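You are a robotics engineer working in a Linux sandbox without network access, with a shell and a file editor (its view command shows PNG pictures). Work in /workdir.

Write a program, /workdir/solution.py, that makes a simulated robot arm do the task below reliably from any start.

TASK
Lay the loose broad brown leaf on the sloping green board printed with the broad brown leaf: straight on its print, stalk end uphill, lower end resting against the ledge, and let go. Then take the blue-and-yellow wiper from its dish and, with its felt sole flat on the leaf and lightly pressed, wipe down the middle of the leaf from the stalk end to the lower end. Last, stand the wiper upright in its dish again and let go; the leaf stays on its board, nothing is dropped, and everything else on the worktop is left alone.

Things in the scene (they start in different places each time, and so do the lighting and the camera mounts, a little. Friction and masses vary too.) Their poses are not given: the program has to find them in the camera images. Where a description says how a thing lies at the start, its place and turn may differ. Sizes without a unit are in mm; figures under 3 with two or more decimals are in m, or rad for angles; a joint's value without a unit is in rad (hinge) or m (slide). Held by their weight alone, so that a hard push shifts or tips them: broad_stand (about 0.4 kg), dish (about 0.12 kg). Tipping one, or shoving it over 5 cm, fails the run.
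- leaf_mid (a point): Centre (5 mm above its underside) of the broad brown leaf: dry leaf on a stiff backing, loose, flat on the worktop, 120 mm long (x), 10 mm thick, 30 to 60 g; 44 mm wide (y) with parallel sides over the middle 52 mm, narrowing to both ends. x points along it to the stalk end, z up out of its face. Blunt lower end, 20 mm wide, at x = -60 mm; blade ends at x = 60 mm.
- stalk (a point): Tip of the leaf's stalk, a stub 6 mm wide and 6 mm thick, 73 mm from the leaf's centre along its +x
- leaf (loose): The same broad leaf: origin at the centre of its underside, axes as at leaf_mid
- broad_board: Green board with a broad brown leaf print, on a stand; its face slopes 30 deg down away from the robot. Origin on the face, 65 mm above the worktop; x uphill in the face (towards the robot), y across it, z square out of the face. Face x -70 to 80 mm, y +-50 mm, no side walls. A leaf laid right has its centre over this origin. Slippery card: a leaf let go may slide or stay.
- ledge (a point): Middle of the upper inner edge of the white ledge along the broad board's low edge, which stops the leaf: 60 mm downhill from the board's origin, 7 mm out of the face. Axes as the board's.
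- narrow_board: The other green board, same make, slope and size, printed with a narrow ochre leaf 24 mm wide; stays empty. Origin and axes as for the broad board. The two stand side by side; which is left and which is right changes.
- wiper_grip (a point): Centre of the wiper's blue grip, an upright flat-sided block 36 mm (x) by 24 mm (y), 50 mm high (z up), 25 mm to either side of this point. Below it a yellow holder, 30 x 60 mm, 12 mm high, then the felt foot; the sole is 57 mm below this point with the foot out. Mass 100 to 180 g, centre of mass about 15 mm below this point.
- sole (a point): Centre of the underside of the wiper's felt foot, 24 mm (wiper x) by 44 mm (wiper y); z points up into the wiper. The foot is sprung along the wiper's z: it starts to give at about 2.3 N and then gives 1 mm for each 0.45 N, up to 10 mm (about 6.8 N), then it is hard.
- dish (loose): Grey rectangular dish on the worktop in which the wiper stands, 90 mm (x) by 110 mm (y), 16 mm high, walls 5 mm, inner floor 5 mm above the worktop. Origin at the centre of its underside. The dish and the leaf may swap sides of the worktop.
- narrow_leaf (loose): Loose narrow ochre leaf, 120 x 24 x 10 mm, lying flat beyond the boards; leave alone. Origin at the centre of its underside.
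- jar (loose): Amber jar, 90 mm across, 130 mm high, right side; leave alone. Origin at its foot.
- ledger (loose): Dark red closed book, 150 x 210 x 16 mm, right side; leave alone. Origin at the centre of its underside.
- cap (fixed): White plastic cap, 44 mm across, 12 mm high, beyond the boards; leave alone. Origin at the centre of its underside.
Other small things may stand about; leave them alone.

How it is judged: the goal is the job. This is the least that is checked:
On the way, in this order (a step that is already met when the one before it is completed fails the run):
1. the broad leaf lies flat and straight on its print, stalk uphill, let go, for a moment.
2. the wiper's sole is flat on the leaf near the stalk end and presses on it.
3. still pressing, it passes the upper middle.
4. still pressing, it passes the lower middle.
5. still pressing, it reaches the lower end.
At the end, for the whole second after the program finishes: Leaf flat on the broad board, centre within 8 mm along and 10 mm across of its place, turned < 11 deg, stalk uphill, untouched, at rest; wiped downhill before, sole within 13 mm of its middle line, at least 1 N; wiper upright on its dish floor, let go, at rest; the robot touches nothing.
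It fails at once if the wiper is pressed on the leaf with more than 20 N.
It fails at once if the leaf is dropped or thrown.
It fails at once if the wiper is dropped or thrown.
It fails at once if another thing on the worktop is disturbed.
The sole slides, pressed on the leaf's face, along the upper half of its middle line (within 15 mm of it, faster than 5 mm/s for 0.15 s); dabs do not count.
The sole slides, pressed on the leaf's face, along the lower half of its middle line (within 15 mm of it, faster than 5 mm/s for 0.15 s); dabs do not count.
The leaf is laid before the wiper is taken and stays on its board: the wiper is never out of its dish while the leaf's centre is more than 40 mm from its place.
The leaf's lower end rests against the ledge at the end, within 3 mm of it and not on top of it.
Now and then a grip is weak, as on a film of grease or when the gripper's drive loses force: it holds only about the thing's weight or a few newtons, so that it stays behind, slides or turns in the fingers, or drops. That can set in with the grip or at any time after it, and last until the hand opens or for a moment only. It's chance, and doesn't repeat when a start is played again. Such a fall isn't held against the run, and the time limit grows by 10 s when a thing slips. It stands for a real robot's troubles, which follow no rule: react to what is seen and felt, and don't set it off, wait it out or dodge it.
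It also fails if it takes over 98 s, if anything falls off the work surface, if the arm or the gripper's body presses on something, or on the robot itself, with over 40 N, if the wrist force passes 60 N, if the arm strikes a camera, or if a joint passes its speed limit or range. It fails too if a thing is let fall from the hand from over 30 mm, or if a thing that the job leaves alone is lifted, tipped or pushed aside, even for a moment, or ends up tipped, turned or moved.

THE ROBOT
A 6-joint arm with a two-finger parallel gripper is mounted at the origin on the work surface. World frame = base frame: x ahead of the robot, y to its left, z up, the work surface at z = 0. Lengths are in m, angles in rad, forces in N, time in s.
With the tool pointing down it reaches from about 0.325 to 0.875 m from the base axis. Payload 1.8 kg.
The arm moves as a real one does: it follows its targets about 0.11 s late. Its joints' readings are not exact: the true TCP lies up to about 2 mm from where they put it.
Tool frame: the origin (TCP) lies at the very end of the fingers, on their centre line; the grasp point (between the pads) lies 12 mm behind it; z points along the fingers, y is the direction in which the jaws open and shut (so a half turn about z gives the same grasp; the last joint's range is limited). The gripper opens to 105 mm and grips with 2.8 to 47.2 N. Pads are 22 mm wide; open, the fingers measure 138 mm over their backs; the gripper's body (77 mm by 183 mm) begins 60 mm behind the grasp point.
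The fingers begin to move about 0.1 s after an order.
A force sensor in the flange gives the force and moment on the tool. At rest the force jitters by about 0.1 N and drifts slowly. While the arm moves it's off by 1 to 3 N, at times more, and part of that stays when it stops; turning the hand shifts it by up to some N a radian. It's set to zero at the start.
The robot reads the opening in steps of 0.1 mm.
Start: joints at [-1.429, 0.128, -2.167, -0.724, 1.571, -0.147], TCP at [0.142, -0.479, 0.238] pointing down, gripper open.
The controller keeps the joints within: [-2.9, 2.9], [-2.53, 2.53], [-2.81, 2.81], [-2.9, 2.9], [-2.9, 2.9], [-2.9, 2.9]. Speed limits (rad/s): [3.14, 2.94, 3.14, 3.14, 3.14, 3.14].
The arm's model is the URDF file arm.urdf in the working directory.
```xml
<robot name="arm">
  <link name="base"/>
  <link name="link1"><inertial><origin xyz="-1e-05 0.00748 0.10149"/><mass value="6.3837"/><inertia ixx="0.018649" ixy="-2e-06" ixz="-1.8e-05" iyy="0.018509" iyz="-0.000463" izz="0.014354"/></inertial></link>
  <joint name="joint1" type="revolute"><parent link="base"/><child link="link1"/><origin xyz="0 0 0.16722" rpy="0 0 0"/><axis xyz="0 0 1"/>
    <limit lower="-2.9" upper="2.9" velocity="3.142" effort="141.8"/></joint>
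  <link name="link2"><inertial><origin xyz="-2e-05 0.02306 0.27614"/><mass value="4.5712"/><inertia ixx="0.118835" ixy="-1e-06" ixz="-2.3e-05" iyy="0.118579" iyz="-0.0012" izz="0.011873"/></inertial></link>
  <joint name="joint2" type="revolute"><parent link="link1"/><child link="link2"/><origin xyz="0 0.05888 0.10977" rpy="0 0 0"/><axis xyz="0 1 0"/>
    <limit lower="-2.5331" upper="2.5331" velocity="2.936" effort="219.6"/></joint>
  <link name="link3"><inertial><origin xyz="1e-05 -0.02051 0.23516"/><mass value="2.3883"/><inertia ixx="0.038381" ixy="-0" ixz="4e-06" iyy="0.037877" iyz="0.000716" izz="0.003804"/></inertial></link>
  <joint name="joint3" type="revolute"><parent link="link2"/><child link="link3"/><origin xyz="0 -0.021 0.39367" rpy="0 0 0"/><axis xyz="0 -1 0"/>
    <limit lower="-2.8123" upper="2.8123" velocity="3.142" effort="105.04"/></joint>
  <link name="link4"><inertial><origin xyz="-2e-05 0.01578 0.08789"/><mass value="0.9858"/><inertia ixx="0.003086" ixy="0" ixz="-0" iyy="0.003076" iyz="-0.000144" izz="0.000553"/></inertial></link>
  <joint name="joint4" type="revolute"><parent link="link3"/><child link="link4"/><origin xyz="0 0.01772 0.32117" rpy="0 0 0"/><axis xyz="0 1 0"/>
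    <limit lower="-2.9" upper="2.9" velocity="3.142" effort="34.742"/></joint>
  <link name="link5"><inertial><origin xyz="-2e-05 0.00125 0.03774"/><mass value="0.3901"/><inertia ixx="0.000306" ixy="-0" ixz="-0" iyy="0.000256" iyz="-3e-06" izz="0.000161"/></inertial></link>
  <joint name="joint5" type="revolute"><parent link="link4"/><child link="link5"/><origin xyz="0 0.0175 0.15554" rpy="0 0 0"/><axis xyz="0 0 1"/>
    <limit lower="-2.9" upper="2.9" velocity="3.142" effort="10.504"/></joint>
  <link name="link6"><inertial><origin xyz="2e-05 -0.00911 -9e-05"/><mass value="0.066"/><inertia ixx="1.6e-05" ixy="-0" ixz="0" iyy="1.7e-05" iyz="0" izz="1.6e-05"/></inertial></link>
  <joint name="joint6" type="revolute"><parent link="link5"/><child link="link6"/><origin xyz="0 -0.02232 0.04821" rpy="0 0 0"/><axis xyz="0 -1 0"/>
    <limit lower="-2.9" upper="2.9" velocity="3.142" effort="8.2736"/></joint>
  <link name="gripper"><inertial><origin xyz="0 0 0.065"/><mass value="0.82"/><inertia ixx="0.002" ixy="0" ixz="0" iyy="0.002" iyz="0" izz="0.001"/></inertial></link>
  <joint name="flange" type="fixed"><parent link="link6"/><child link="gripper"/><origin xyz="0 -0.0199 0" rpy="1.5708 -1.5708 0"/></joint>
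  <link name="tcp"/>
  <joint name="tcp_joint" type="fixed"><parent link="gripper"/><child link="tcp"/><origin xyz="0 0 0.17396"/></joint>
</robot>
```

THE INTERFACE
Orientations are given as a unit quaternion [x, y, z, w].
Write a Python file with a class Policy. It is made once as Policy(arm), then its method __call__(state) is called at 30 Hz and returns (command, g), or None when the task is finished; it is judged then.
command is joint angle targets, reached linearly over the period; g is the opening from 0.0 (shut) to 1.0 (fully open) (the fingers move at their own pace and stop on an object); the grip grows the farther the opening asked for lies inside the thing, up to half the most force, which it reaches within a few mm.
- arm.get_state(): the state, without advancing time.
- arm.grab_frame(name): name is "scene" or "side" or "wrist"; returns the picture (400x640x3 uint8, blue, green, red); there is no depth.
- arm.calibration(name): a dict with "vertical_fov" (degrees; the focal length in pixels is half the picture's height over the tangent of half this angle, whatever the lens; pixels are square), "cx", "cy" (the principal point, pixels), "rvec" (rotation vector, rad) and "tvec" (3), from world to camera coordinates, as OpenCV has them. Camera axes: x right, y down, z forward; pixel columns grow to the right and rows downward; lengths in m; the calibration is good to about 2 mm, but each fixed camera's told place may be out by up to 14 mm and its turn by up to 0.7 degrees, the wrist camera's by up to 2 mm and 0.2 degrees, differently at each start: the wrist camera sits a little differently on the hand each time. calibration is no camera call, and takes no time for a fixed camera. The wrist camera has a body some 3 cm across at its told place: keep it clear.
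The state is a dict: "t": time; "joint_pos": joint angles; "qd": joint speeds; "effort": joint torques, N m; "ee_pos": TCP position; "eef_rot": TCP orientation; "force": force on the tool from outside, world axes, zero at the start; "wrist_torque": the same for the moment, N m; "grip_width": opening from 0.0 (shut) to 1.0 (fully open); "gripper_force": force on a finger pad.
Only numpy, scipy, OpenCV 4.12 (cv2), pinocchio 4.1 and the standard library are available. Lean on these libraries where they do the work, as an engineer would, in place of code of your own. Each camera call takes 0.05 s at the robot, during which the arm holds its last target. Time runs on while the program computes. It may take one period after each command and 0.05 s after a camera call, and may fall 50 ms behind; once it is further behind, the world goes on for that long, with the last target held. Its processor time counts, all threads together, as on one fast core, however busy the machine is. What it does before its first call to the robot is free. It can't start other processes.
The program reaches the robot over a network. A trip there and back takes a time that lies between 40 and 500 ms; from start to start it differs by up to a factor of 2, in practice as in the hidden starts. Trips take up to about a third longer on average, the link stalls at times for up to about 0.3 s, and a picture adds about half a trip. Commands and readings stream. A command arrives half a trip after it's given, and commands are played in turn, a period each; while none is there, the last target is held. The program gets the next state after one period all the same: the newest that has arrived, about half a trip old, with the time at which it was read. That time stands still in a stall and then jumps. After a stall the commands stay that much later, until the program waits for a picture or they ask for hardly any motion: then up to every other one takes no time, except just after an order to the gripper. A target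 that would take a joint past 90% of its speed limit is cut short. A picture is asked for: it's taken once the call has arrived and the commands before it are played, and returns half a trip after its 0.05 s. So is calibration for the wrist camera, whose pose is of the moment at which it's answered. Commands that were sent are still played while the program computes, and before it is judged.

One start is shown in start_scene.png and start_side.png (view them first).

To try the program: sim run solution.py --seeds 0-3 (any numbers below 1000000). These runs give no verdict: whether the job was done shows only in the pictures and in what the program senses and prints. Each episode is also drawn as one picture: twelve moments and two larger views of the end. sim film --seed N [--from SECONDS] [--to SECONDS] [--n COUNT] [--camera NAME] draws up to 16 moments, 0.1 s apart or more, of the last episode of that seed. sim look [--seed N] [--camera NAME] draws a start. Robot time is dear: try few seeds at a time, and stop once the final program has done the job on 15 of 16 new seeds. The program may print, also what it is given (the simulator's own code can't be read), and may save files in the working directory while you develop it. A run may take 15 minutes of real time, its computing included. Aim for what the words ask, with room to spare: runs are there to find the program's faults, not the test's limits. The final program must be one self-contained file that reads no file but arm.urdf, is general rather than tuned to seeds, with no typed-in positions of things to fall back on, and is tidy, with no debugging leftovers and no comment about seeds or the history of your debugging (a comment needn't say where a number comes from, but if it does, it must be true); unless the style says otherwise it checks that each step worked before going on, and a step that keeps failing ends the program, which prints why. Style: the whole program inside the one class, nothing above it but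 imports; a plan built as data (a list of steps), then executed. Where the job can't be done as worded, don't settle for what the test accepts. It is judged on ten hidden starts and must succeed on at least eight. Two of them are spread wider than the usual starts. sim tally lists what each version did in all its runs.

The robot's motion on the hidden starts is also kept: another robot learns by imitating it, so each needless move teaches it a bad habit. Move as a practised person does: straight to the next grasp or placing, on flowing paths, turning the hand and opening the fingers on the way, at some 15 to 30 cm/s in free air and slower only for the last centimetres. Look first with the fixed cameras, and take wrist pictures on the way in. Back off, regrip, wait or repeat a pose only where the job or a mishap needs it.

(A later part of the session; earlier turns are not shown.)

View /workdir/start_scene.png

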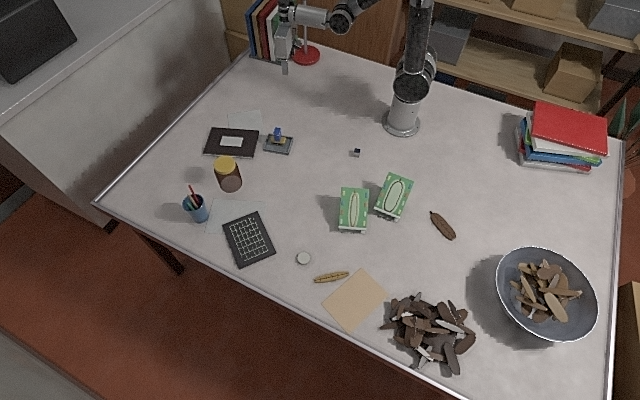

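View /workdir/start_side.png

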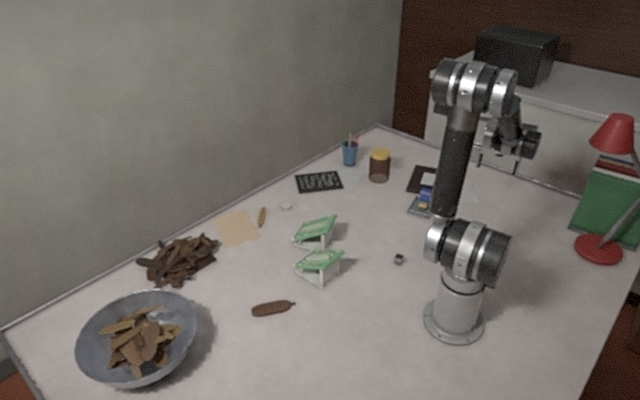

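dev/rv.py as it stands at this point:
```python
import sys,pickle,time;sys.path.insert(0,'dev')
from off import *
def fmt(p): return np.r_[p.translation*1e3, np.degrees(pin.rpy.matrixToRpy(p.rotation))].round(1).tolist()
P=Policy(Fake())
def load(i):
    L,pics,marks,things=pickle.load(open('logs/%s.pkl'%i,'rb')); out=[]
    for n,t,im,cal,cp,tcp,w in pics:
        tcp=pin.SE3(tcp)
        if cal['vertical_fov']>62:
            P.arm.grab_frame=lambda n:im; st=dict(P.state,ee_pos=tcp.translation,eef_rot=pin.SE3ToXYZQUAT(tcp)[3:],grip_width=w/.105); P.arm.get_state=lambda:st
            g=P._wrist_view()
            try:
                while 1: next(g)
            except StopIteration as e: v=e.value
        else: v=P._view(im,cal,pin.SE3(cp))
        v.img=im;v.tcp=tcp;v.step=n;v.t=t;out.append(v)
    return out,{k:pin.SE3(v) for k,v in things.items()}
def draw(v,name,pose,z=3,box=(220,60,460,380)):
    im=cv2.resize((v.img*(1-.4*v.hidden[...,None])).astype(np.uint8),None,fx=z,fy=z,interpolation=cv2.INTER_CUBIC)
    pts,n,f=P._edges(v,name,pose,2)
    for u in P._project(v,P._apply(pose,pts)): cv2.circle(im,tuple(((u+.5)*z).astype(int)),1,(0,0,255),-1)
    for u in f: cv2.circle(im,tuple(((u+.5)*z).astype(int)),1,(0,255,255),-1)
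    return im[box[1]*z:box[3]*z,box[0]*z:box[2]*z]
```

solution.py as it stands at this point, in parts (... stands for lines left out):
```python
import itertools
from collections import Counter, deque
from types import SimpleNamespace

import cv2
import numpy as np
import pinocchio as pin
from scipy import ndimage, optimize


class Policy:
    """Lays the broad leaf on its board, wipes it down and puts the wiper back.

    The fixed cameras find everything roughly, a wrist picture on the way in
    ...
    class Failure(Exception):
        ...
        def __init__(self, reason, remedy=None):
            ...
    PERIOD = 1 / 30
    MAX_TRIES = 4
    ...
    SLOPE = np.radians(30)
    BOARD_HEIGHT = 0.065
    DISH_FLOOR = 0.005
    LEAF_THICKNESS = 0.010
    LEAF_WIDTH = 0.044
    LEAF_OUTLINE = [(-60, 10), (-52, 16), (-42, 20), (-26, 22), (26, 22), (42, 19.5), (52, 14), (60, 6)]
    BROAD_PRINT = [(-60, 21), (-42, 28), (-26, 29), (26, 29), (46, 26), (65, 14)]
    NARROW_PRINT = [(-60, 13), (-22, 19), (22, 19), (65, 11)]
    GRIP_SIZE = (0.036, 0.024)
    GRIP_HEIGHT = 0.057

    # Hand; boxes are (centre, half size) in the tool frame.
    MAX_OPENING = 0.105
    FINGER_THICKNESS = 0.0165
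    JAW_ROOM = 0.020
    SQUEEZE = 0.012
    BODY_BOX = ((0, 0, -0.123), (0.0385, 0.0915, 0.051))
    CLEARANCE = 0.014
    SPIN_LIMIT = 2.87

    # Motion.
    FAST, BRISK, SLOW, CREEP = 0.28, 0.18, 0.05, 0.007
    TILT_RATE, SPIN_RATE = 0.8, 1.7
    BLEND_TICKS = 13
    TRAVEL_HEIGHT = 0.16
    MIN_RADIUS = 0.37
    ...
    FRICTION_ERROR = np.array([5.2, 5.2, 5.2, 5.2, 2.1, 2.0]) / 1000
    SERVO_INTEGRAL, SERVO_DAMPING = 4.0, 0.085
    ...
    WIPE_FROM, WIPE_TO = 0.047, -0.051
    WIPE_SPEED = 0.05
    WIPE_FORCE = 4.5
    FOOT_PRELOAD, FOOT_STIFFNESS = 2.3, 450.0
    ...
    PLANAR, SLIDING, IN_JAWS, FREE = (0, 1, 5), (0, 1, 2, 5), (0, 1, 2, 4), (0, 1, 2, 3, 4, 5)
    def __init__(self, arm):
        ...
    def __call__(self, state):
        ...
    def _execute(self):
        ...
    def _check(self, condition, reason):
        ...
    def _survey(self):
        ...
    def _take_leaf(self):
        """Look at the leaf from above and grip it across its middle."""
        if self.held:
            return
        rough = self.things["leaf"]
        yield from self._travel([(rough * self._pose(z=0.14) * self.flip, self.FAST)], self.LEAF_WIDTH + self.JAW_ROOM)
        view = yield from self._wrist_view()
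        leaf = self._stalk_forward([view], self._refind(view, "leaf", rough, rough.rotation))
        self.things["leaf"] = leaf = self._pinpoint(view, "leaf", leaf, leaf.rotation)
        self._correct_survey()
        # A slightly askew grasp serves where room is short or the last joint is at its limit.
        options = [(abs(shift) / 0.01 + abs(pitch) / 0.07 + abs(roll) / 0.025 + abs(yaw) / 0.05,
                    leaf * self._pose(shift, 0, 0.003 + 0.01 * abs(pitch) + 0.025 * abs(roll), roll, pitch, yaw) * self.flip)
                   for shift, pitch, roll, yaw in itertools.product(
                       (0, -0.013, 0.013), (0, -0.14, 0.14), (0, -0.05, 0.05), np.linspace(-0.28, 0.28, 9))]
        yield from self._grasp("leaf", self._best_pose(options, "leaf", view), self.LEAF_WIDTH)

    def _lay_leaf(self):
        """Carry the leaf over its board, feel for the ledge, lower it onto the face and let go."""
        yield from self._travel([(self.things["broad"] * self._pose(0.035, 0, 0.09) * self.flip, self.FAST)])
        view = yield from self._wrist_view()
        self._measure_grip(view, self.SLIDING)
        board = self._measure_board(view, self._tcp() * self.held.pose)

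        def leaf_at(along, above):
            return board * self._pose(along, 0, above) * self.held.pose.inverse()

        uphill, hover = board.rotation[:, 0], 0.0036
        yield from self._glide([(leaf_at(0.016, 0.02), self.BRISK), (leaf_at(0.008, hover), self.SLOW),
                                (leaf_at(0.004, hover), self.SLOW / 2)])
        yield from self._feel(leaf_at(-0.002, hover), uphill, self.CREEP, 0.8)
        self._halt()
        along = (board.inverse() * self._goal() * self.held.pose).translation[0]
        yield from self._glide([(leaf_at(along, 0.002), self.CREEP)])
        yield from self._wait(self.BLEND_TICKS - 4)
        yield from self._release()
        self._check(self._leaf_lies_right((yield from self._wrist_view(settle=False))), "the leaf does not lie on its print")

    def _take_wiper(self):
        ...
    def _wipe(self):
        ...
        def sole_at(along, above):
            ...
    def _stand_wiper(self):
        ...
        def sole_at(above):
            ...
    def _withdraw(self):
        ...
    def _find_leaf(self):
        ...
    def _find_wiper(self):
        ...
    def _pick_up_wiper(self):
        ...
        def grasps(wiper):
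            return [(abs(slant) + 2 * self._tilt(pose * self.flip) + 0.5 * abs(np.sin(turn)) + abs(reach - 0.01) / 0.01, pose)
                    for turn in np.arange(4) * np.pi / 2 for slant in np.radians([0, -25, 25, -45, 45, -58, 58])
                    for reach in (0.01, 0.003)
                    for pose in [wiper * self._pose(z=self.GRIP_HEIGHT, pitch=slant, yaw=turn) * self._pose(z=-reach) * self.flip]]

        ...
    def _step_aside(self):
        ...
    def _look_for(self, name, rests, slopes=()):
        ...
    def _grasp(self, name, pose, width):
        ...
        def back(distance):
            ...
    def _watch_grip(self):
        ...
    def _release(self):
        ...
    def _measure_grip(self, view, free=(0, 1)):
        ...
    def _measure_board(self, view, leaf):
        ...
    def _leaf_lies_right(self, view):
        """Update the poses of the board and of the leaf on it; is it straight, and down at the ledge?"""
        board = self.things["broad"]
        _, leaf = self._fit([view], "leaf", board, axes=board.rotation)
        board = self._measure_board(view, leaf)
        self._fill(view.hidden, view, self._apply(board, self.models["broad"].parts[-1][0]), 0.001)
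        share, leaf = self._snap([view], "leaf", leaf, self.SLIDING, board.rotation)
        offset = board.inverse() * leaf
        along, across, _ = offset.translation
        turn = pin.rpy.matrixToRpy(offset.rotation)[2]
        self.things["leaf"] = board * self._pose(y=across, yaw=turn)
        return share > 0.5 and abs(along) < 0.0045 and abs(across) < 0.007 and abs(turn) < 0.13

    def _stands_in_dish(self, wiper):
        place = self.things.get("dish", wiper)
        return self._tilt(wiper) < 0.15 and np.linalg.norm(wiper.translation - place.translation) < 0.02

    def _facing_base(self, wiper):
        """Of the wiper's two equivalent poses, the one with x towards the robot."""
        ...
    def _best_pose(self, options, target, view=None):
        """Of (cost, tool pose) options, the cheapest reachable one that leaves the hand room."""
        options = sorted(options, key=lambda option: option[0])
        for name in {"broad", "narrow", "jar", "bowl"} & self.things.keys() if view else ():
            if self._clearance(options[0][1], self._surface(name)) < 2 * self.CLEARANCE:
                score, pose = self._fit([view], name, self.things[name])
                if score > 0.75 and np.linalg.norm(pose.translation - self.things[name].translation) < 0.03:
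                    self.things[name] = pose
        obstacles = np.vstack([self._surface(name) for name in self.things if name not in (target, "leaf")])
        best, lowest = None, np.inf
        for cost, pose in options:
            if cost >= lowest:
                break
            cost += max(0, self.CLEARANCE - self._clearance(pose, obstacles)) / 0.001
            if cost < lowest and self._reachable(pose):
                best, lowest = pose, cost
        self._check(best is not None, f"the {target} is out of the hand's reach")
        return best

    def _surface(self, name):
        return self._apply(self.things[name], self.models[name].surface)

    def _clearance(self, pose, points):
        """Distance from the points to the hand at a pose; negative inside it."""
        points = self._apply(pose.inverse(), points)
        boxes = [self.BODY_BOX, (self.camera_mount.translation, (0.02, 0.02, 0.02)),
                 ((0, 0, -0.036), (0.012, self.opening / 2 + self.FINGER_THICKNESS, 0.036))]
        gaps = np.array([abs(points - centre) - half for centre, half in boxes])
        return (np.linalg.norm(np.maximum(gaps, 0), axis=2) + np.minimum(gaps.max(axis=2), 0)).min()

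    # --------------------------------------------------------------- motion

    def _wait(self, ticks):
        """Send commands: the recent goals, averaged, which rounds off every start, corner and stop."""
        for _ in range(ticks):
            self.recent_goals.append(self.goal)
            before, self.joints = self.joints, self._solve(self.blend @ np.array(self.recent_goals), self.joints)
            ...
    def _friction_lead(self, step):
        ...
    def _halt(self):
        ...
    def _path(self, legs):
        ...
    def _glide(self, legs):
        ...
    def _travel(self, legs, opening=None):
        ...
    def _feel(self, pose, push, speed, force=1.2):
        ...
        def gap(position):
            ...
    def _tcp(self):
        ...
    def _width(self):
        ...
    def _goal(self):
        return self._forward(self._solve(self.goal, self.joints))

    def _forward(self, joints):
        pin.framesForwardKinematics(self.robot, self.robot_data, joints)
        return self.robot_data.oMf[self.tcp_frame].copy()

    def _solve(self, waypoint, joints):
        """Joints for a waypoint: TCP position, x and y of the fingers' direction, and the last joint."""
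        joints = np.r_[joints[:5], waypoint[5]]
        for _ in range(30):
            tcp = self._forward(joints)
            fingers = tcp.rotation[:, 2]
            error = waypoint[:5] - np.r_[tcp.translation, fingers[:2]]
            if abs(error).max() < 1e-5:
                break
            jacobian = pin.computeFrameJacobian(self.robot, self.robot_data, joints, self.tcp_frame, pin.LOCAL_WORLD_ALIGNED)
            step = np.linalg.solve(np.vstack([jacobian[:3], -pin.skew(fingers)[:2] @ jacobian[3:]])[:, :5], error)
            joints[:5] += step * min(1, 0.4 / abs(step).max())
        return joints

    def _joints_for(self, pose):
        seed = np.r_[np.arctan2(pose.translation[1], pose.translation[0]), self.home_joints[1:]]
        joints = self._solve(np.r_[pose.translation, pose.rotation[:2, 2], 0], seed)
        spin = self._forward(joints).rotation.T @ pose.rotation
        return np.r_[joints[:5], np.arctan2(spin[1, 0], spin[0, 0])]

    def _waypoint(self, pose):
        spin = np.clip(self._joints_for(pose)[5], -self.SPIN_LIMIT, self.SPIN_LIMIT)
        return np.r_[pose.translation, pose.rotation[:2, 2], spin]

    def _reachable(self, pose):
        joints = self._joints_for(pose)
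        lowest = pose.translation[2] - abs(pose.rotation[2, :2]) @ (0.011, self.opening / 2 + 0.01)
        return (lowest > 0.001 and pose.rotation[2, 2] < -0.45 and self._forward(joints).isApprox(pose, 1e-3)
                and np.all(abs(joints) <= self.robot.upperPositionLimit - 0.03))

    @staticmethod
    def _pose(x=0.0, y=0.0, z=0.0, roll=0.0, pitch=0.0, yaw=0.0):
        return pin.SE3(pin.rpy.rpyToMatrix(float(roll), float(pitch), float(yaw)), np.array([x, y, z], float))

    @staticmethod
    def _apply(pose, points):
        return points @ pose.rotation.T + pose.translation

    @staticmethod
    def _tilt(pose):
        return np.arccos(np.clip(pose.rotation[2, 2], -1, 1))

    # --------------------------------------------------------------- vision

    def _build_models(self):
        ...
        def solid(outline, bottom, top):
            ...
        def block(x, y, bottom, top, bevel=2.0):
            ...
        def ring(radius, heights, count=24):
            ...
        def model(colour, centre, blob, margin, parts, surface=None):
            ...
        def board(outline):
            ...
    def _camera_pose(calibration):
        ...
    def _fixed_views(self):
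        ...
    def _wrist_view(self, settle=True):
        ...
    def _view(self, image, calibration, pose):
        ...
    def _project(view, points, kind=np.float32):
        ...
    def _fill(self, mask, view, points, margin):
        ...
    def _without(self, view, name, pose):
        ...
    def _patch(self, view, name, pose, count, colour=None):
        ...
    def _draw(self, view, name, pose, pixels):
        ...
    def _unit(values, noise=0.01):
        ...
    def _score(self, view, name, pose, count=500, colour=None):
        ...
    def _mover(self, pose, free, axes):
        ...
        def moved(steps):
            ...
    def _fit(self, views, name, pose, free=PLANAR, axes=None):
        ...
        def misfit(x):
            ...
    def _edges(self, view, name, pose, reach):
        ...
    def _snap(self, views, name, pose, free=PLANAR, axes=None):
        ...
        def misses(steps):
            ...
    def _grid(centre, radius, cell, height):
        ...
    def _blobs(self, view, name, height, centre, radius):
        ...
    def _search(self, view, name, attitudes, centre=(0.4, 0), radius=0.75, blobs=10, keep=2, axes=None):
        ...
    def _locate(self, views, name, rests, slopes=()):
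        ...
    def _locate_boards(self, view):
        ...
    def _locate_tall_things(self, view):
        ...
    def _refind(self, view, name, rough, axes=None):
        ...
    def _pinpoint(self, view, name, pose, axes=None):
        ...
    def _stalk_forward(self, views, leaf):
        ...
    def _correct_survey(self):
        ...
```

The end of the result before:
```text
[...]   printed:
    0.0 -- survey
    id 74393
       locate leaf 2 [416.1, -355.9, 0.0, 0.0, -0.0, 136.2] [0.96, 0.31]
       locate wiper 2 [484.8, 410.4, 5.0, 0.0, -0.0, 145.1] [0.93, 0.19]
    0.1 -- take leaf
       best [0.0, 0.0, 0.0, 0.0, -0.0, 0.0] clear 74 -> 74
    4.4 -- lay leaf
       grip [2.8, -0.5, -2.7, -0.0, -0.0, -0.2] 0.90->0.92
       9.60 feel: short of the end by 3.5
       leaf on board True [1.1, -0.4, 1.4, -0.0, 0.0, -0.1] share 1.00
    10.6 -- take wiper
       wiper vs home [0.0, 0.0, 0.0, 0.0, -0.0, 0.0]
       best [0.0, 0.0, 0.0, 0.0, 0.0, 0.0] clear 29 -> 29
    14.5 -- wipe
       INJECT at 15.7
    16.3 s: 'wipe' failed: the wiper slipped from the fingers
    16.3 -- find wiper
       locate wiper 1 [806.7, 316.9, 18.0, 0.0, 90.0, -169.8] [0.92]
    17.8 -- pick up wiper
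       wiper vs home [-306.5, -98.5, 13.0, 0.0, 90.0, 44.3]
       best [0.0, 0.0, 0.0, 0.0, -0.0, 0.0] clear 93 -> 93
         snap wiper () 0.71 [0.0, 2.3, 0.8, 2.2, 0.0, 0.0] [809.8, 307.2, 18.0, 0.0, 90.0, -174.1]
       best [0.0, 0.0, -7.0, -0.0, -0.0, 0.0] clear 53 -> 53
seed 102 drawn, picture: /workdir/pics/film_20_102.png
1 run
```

```bash
cd /workdir; sim film --seed 102 --from 15.6 --to 20.6 --n 12;  sim film --seed 101 --from 5.6 --to 12.6 --n 8 --camera side
```

```text
picture: /workdir/pics/part_0_102.png
picture: /workdir/pics/part_1_101.png
```

View /workdir/pics/part_0_102.png

View /workdir/pics/part_1_101.png

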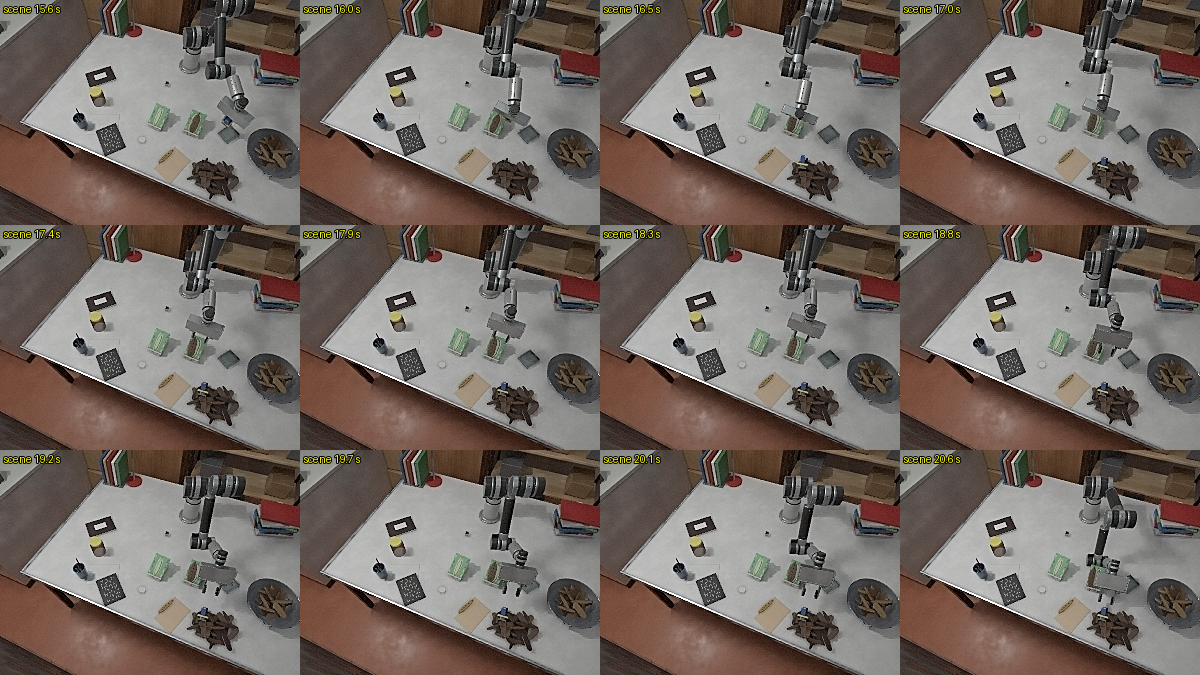

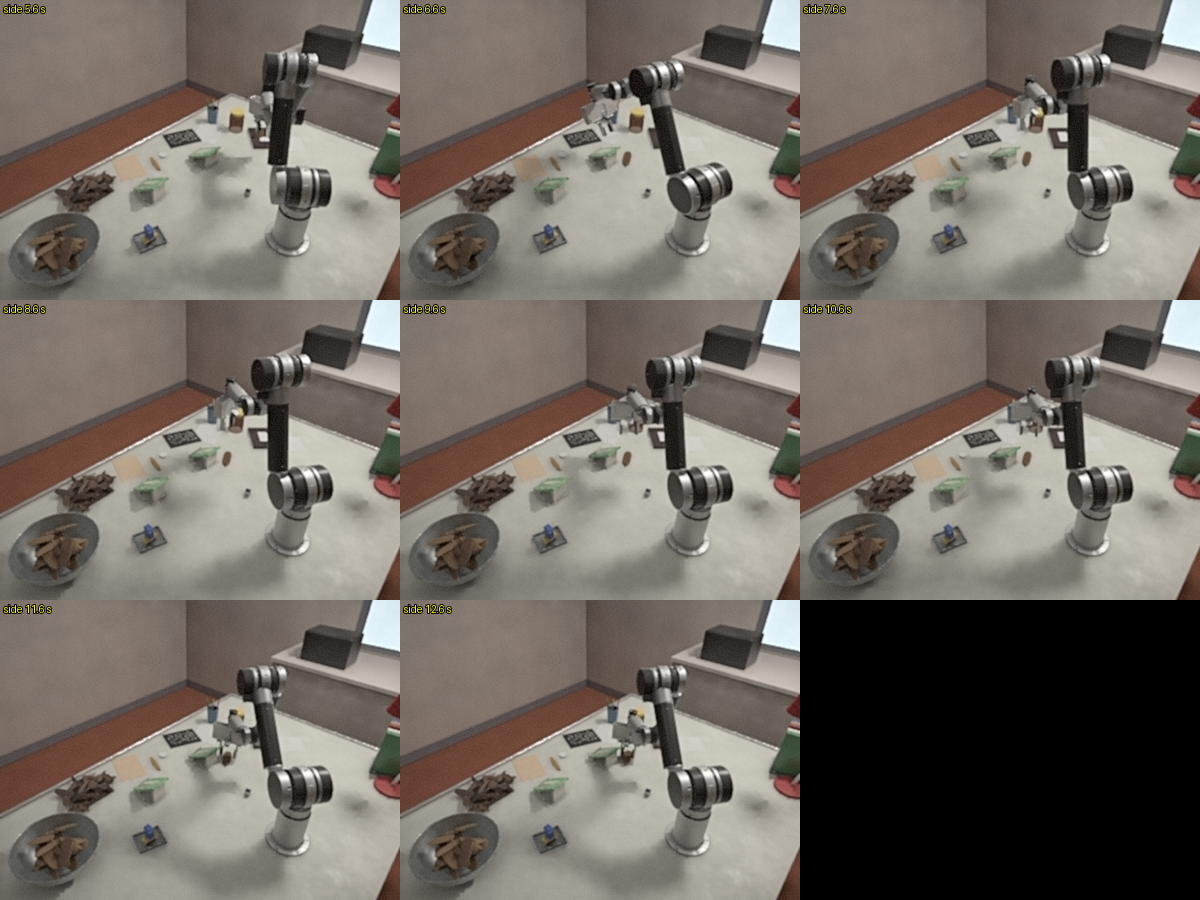

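```bash
cd /workdir; cat > dev/t11.py <<'E'
from rv import *
import os
for fn in sorted(glob.glob('logs/*.pkl')):
    i=os.path.basename(fn)[:-4];V,T=load(i)
    if not [v for v in V if v.step=='wipe']: continue
    o=[]
    for v in ([v for v in V if v.step=='lay leaf'][-1],[v for v in V if v.step=='wipe'][0]):
        if v.step=='wipe': v=P._without(v,'wiper',v.tcp*(P._pose(z=.037)*P.flip).inverse())
        P.things['broad']=b=T['broad'];_,l=P._fit([v],'leaf',b,axes=b.rotation);b=P._measure_board(v,l)
        P._fill(v.hidden,v,P._apply(b,P.models['broad'].parts[-1][0]),.001)
        s1,l1=P._snap([v],'leaf',l,P.SLIDING,b.rotation)
        s2,l2=P._fit([v],'leaf',b,axes=b.rotation);s3,l3=P._snap([v],'leaf',l2,axes=b.rotation)
        o.append('slid %.2f %5.1f z%5.1f | region %.2f %5.1f | planar %.2f %5.1f %5.1f'%(s1,*fmt(b.inverse()*l1)[0:3:2],s2,fmt(b.inverse()*l2)[0],s3,*fmt(b.inverse()*l3)[:2]))
    print(i,'  ||  '.join(o))
E
OMP_NUM_THREADS=1 python3 dev/t11.py
```

```text
17352 slid 0.96   4.4 z -1.3 | region 0.96   2.6 | planar 0.91   2.4   0.4  ||  slid 1.00   1.8 z -0.8 | region 0.97   1.2 | planar 1.00   1.8   1.0
29834 slid 0.98   0.6 z  1.9 | region 0.96   1.6 | planar 0.84   0.9   1.0  ||  slid 0.99   0.8 z  4.9 | region 0.96   0.9 | planar 0.74   0.4   1.1
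30876 slid 0.95  -2.2 z  3.8 | region 0.96   0.3 | planar 0.54  -1.3   0.7  ||  slid 1.00  -1.0 z  7.3 | region 0.96  -0.0 | planar 0.65   0.4   0.3
41548 slid 0.89   1.2 z  0.9 | region 0.95   1.2 | planar 0.85   1.6   2.3  ||  slid 0.85   1.1 z  0.4 | region 0.95   0.3 | planar 1.00   1.3   2.3
53068 slid 0.94   3.1 z -0.9 | region 0.97   0.9 | planar 0.96   2.5   1.6  ||  slid 0.94  -1.0 z  8.6 | region 0.96  -0.5 | planar 0.97   1.0   2.3
57404 slid 0.93   1.2 z  1.2 | region 0.96   1.0 | planar 0.91   2.6  -1.3  ||  slid 1.00   1.8 z  1.3 | region 0.97   1.2 | planar 1.00   2.2  -1.4
67126 slid 0.94   2.5 z  0.4 | region 0.95   2.6 | planar 0.92   2.5  -3.4  ||  slid 0.99  -0.3 z  6.6 | region 0.94   0.3 | planar 0.61  -0.4  -3.1
74393 slid 1.00   1.1 z  1.2 | region 0.96   2.1 | planar 0.97   1.8  -0.0  ||  slid 0.96   2.1 z -1.3 | region 0.97   1.5 | planar 0.97   1.9   0.1
79881 slid 1.00   1.3 z  1.2 | region 0.96   1.3 | planar 1.00   1.9   0.0  ||  slid 1.00   1.5 z  1.7 | region 0.94   1.9 | planar 1.00   2.2   0.1
85372 slid 0.88  -0.4 z  5.0 | region 0.97   1.0 | planar 0.64  -0.2   1.7  ||  slid 0.94   1.6 z  6.6 | region 0.93   2.4 | planar 0.64   0.8   1.6
97995 slid 0.99   2.3 z  1.3 | region 0.96   3.0 | planar 0.99   2.4  -0.8  ||  slid 0.93   2.0 z -0.8 | region 0.96   1.6 | planar 0.93   2.1  -0.8
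98066 slid 0.99   2.7 z  1.8 | region 0.96   3.1 | planar 0.98   2.7  -1.2  ||  slid 0.91   2.4 z  1.1 | region 0.96   1.7 | planar 0.90   2.3  -1.5
98873 slid 1.00   1.3 z  1.2 | region 0.96   2.3 | planar 1.00   1.7   0.1  ||  slid 1.00   1.9 z  1.8 | region 0.93   2.7 | planar 1.00   1.9  -0.1
```

```bash
cd /workdir; python3 - <<'E'
s=open('solution.py').read()
def rep(a,b,n=1):
    global s
    assert s.count(a)>=1,a
    s=s.replace(a,b)
a=s.index("        self._fill(view.hidden, view, self._apply(board, self.models"); b=s.index("    def _stands_in_dish")
s=s[:a]+'''        score, leaf = self._fit([view], "leaf", board, axes=board.rotation)
        offset = board.inverse() * leaf
        along, across, _ = offset.translation
        turn = pin.rpy.matrixToRpy(offset.rotation)[2]
        self.things["leaf"] = board * self._pose(y=across, yaw=turn)
        return score > 0.7 and abs(along) < 0.005 and abs(across) < 0.007 and abs(turn) < 0.13

'''+s[b:]
rep("leaf_at(0.016, 0.02), self.BRISK), (leaf_at(0.008, hover)","leaf_at(0.018, 0.02), self.BRISK), (leaf_at(0.0095, hover)")
rep("(leaf_at(0.004, hover), self.SLOW / 2)","(leaf_at(0.0055, hover), self.SLOW / 2)")
rep("self._feel(leaf_at(-0.002, hover)","self._feel(leaf_at(-0.0015, hover)")

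# kinematics with any tilt
a=s.index("    def _solve("); b=s.index("    @staticmethod\n    def _pose(")
s=s[:a]+'''    def _solve(self, waypoint, joints):
        """Joints for a waypoint: TCP position, the fingers' lean from straight down as a rotation vector, last joint."""
        joints = np.r_[joints[:5], waypoint[5]]
        target = np.r_[waypoint[:3], -pin.exp3(np.r_[waypoint[3:5], 0])[:, 2]]
        for _ in range(30):
            tcp = self._forward(joints)
            fingers = tcp.rotation[:, 2]
            error = target - np.r_[tcp.translation, fingers]
            if abs(error).max() < 1e-5:
                break
            jacobian = pin.computeFrameJacobian(self.robot, self.robot_data, joints, self.tcp_frame, pin.LOCAL_WORLD_ALIGNED)
            step = np.linalg.lstsq(np.vstack([jacobian[:3], -pin.skew(fingers) @ jacobian[3:]])[:, :5], error, rcond=1e-4)[0]
            joints[:5] += step * min(1, 0.4 / abs(step).max())
        return joints

    @staticmethod
    def _lean(pose):
        return pin.log3(pin.Quaternion.FromTwoVectors(np.array([0, 0, -1.0]), pose.rotation[:, 2]).matrix())[:2]

    def _joints_for(self, pose):
        seed = np.r_[np.arctan2(pose.translation[1], pose.translation[0]), self.home_joints[1:]]
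        joints = self._solve(np.r_[pose.translation, self._lean(pose), 0], seed)
        spin = self._forward(joints).rotation.T @ pose.rotation
        return np.r_[joints[:5], np.arctan2(spin[1, 0], spin[0, 0])]

    def _waypoint(self, pose):
        spin = np.clip(self._joints_for(pose)[5], -self.SPIN_LIMIT, self.SPIN_LIMIT)
        return np.r_[pose.translation, self._lean(pose), spin]

    def _wrist_axis(self, pose):
        """Points along the forearm and wrist for a tool pose; None if it is out of reach or too near a singularity."""
        joints = self._joints_for(pose)
        if not (self._forward(joints).isApprox(pose, 1e-3) and abs(joints).max() <= self.SPIN_LIMIT
                and -2.6 < joints[2] < -0.3 and 0.5 < joints[4] < 2.64):
            return None
        elbow, bend, wrist = (self.robot_data.oMi[k].translation for k in (3, 4, 6))
        return np.vstack([np.linspace(elbow, bend, 8), np.linspace(bend, wrist, 8)])

'''+s[b:]
a=s.index("        best, lowest = None, np.inf"); b=s.index("    def _surface")
s=s[:a]+'''        best, lowest = None, np.inf
        for cost, pose in options:
            if cost >= lowest:
                break
            room = self._clearance(pose, obstacles)
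            if cost + (self.CLEARANCE - room) / 0.001 >= lowest or not self._above_worktop(pose):
                continue
            axis = self._wrist_axis(pose)
            if axis is not None and min(axis[:, 2].min(), spatial.distance.cdist(axis, obstacles).min()) > self.ARM_RADIUS:
                best, lowest = pose, cost + max(0, self.CLEARANCE - room) / 0.001
        self._check(best is not None, f"the {target} is out of the hand's reach")
        return best

'''+s[b:]
a=s.index("    def _clearance"); b=s.index("    # --------------------------------------------------------------- motion")
s=s[:a]+'''    def _hand_boxes(self):
        """Centres and half sizes, in the tool frame, of the body, the camera and the open fingers."""
        fingers = ((0, 0, -0.036), (0.011, self.opening / 2 + self.FINGER_THICKNESS, 0.036))
        return np.array([self.BODY_BOX, (self.camera_mount.translation, (0.02, 0.02, 0.02)), fingers]).transpose(1, 0, 2)

    def _above_worktop(self, pose):
        centres, halves = self._hand_boxes()
        return np.all(self._apply(pose, centres)[:, 2] - halves @ abs(pose.rotation[2]) > (0.015, 0.015, 0.0005))

    def _clearance(self, pose, points):
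        """Distance from the points to the hand at a pose; negative inside it."""
        centres, halves = self._hand_boxes()
        gaps = abs(self._apply(pose.inverse(), points) - centres[:, None]) - halves[:, None]
        return (np.linalg.norm(np.maximum(gaps, 0), axis=2) + np.minimum(gaps.max(axis=2), 0)).min()

'''+s[b:]
rep("import ndimage, optimize","import ndimage, optimize, spatial")
rep("    CLEARANCE = 0.014\n","    CLEARANCE = 0.014\n    ARM_RADIUS = 0.075\n")
rep("0.003 + 0.01 * abs(pitch) + 0.025 * abs(roll)","0.003 + 0.01 * abs(pitch) + 0.03 * abs(roll)")
rep("np.radians([0, -25, 25, -45, 45, -58, 58])","np.radians([0, -25, 25, -45, 45, -60, 60, -75, 75])")
rep("return [(abs(slant) + 2 * self._tilt(pose * self.flip) +","return [(2 * slant ** 2 + 2 * self._tilt(pose * self.flip) ** 2 +")
open('solution.py','w').write(s)
E
cat > dev/t12.py <<'E'
from rv import *
# feasibility of picking up a lying wiper and standing it, over random lies
V,T=load(17352);rng=np.random.default_rng(0);P.things=dict(T);ok=0
for k in range(40):
    w=P._pose(rng.uniform(.35,.75),rng.uniform(-.35,.3),yaw=rng.uniform(-3.14,3.14))*[P._pose(z=.018,pitch=np.pi/2),P._pose(z=.039,roll=np.radians(110))][k%4==0]
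    if min(np.linalg.norm((w.act(np.array([0,0,.04]))-T[n].translation)[:2]) for n in('broad','narrow'))<.12: continue
    P.opening=.056;t=time.time()
    o=[(2*slant**2+2*P._tilt(pose*P.flip)**2+.5*abs(np.sin(turn))+abs(reach-.01)/.01,pose) for turn in np.arange(4)*np.pi/2 for slant in np.radians([0,-25,25,-45,45,-60,60,-75,75]) for reach in (.01,.003) for pose in [w*P._pose(z=.057,pitch=slant,yaw=turn)*P._pose(z=-reach)*P.flip]]
    ob=np.vstack([P._surface(n) for n in T if n not in('leaf','wiper')])
    try:
        g=P._best_pose(o,'wiper');h=g.inverse()*w;P.opening=.012;msg='tilt %.0f clear %.0f'%(np.degrees(P._tilt(g*P.flip)),1e3*P._clearance(g,ob))
        st=P._best_pose([(abs(a)/.3,T['dish']*P._pose(yaw=a)*h.inverse()) for a in np.linspace(-np.pi,np.pi,25)],'wiper')
        print(fmt(w),msg,'stand tilt %.0f clear %.0f'%(np.degrees(P._tilt(st*P.flip)),1e3*P._clearance(st,ob)),P._joints_for(st).round(1),'%.2f'%(time.time()-t))
    except P.Failure as e: print(fmt(w),e)
E
OMP_NUM_THREADS=1 python3 dev/t12.py
```

```text
[356.6, 178.6, 18.0, -0.0, 90.0, 148.5] tilt 45 clear 46 stand tilt 45 clear 45 [ 0.5  0.7 -1.6 -0.1  2.   0.4] 0.00
[693.0, -328.2, 39.0, 110.0, -0.0, 82.6] the wiper is out of the hand's reach
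[420.3, 211.1, 18.0, 0.0, 90.0, 14.9] tilt 15 clear -25 stand tilt 75 clear 26 [ 1.   0.9 -1.5  0.3  0.6  2.7] 0.03
[469.9, -75.3, 18.0, 0.0, 90.0, -169.7] the wiper is out of the hand's reach
[399.7, 85.9, 18.0, 0.0, 90.0, 53.0] the wiper is out of the hand's reach
[742.3, 95.6, 18.0, 0.0, 90.0, 54.1] tilt 30 clear 77 stand tilt 60 clear 37 [ 0.5  0.9 -1.3  0.3  2.   0.3] 0.00
[638.6, -8.5, 18.0, 0.0, 90.0, -68.3] the wiper is out of the hand's reach
[493.1, 21.5, 18.0, 0.0, 90.0, -64.1] tilt 15 clear 1 stand tilt 75 clear 25 [ 1.   0.9 -1.5  0.2  0.6  2.7] 0.02
[706.1, -202.3, 18.0, 0.0, 90.0, 44.3] tilt 45 clear 83 stand tilt 45 clear 45 [ 0.5  0.7 -1.6 -0.1  2.   0.4] 0.00
[383.6, 191.2, 39.0, 110.0, -0.0, 103.3] tilt 35 clear -24 stand tilt 75 clear 26 [ 1.   0.9 -1.5  0.3  0.6  2.7] 0.03
[445.7, 219.7, 18.0, 0.0, 90.0, -158.8] the wiper is out of the hand's reach
[484.4, -252.3, 18.0, 0.0, 90.0, -17.9] tilt 30 clear 18 stand tilt 60 clear 37 [ 0.5  0.9 -1.3  0.4  2.  -2.9] 0.01
[429.8, 262.4, 18.0, 0.0, 90.0, -48.5] the wiper is out of the hand's reach
[392.2, 58.9, 18.0, 0.0, 90.0, 153.7] the wiper is out of the hand's reach
[520.1, 53.1, 18.0, -0.0, 90.0, 178.1] tilt 30 clear 60 stand tilt 60 clear 37 [ 0.5  0.9 -1.3  0.3  2.   0.3] 0.00
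[729.6, -51.0, 18.0, -0.0, 90.0, 92.7] tilt 30 clear 74 stand tilt 60 clear 37 [ 0.5  0.9 -1.3  0.3  2.   0.3] 0.00
[549.0, -5.9, 18.0, 0.0, 90.0, 102.8] the wiper is out of the hand's reach
[722.8, -275.3, 18.0, -0.0, 90.0, 82.4] tilt 30 clear 25 stand tilt 60 clear 37 [ 0.5  0.9 -1.3  0.3  2.   0.3] 0.00
[409.5, 282.2, 39.0, 110.0, -0.0, 140.3] tilt 50 clear 8 stand tilt 60 clear 17 [ 0.3  0.8 -2.2 -1.2  2.6 -1.9] 0.02
[678.9, -38.0, 18.0, 0.0, 90.0, -96.3] the wiper is out of the hand's reach
[565.6, -62.2, 18.0, -0.0, 90.0, 155.1] tilt 30 clear 25 stand tilt 60 clear 37 [ 0.5  0.9 -1.3  0.3  2.   0.3] 0.00
[366.2, 125.8, 39.0, 110.0, -0.0, 41.2] tilt 50 clear 40 stand tilt 60 clear 21 [ 0.3  0.8 -2.2 -1.2  2.6  1.2] 0.00
[361.3, 117.5, 18.0, 0.0, 90.0, -174.2] the wiper is out of the hand's reach
[653.2, -16.7, 18.0, 0.0, 90.0, 154.4] tilt 30 clear 17 stand tilt 60 clear 37 [ 0.5  0.9 -1.3  0.3  2.   0.3] 0.00
[376.4, 196.9, 18.0, 0.0, 90.0, -155.9] the wiper is out of the hand's reach
```

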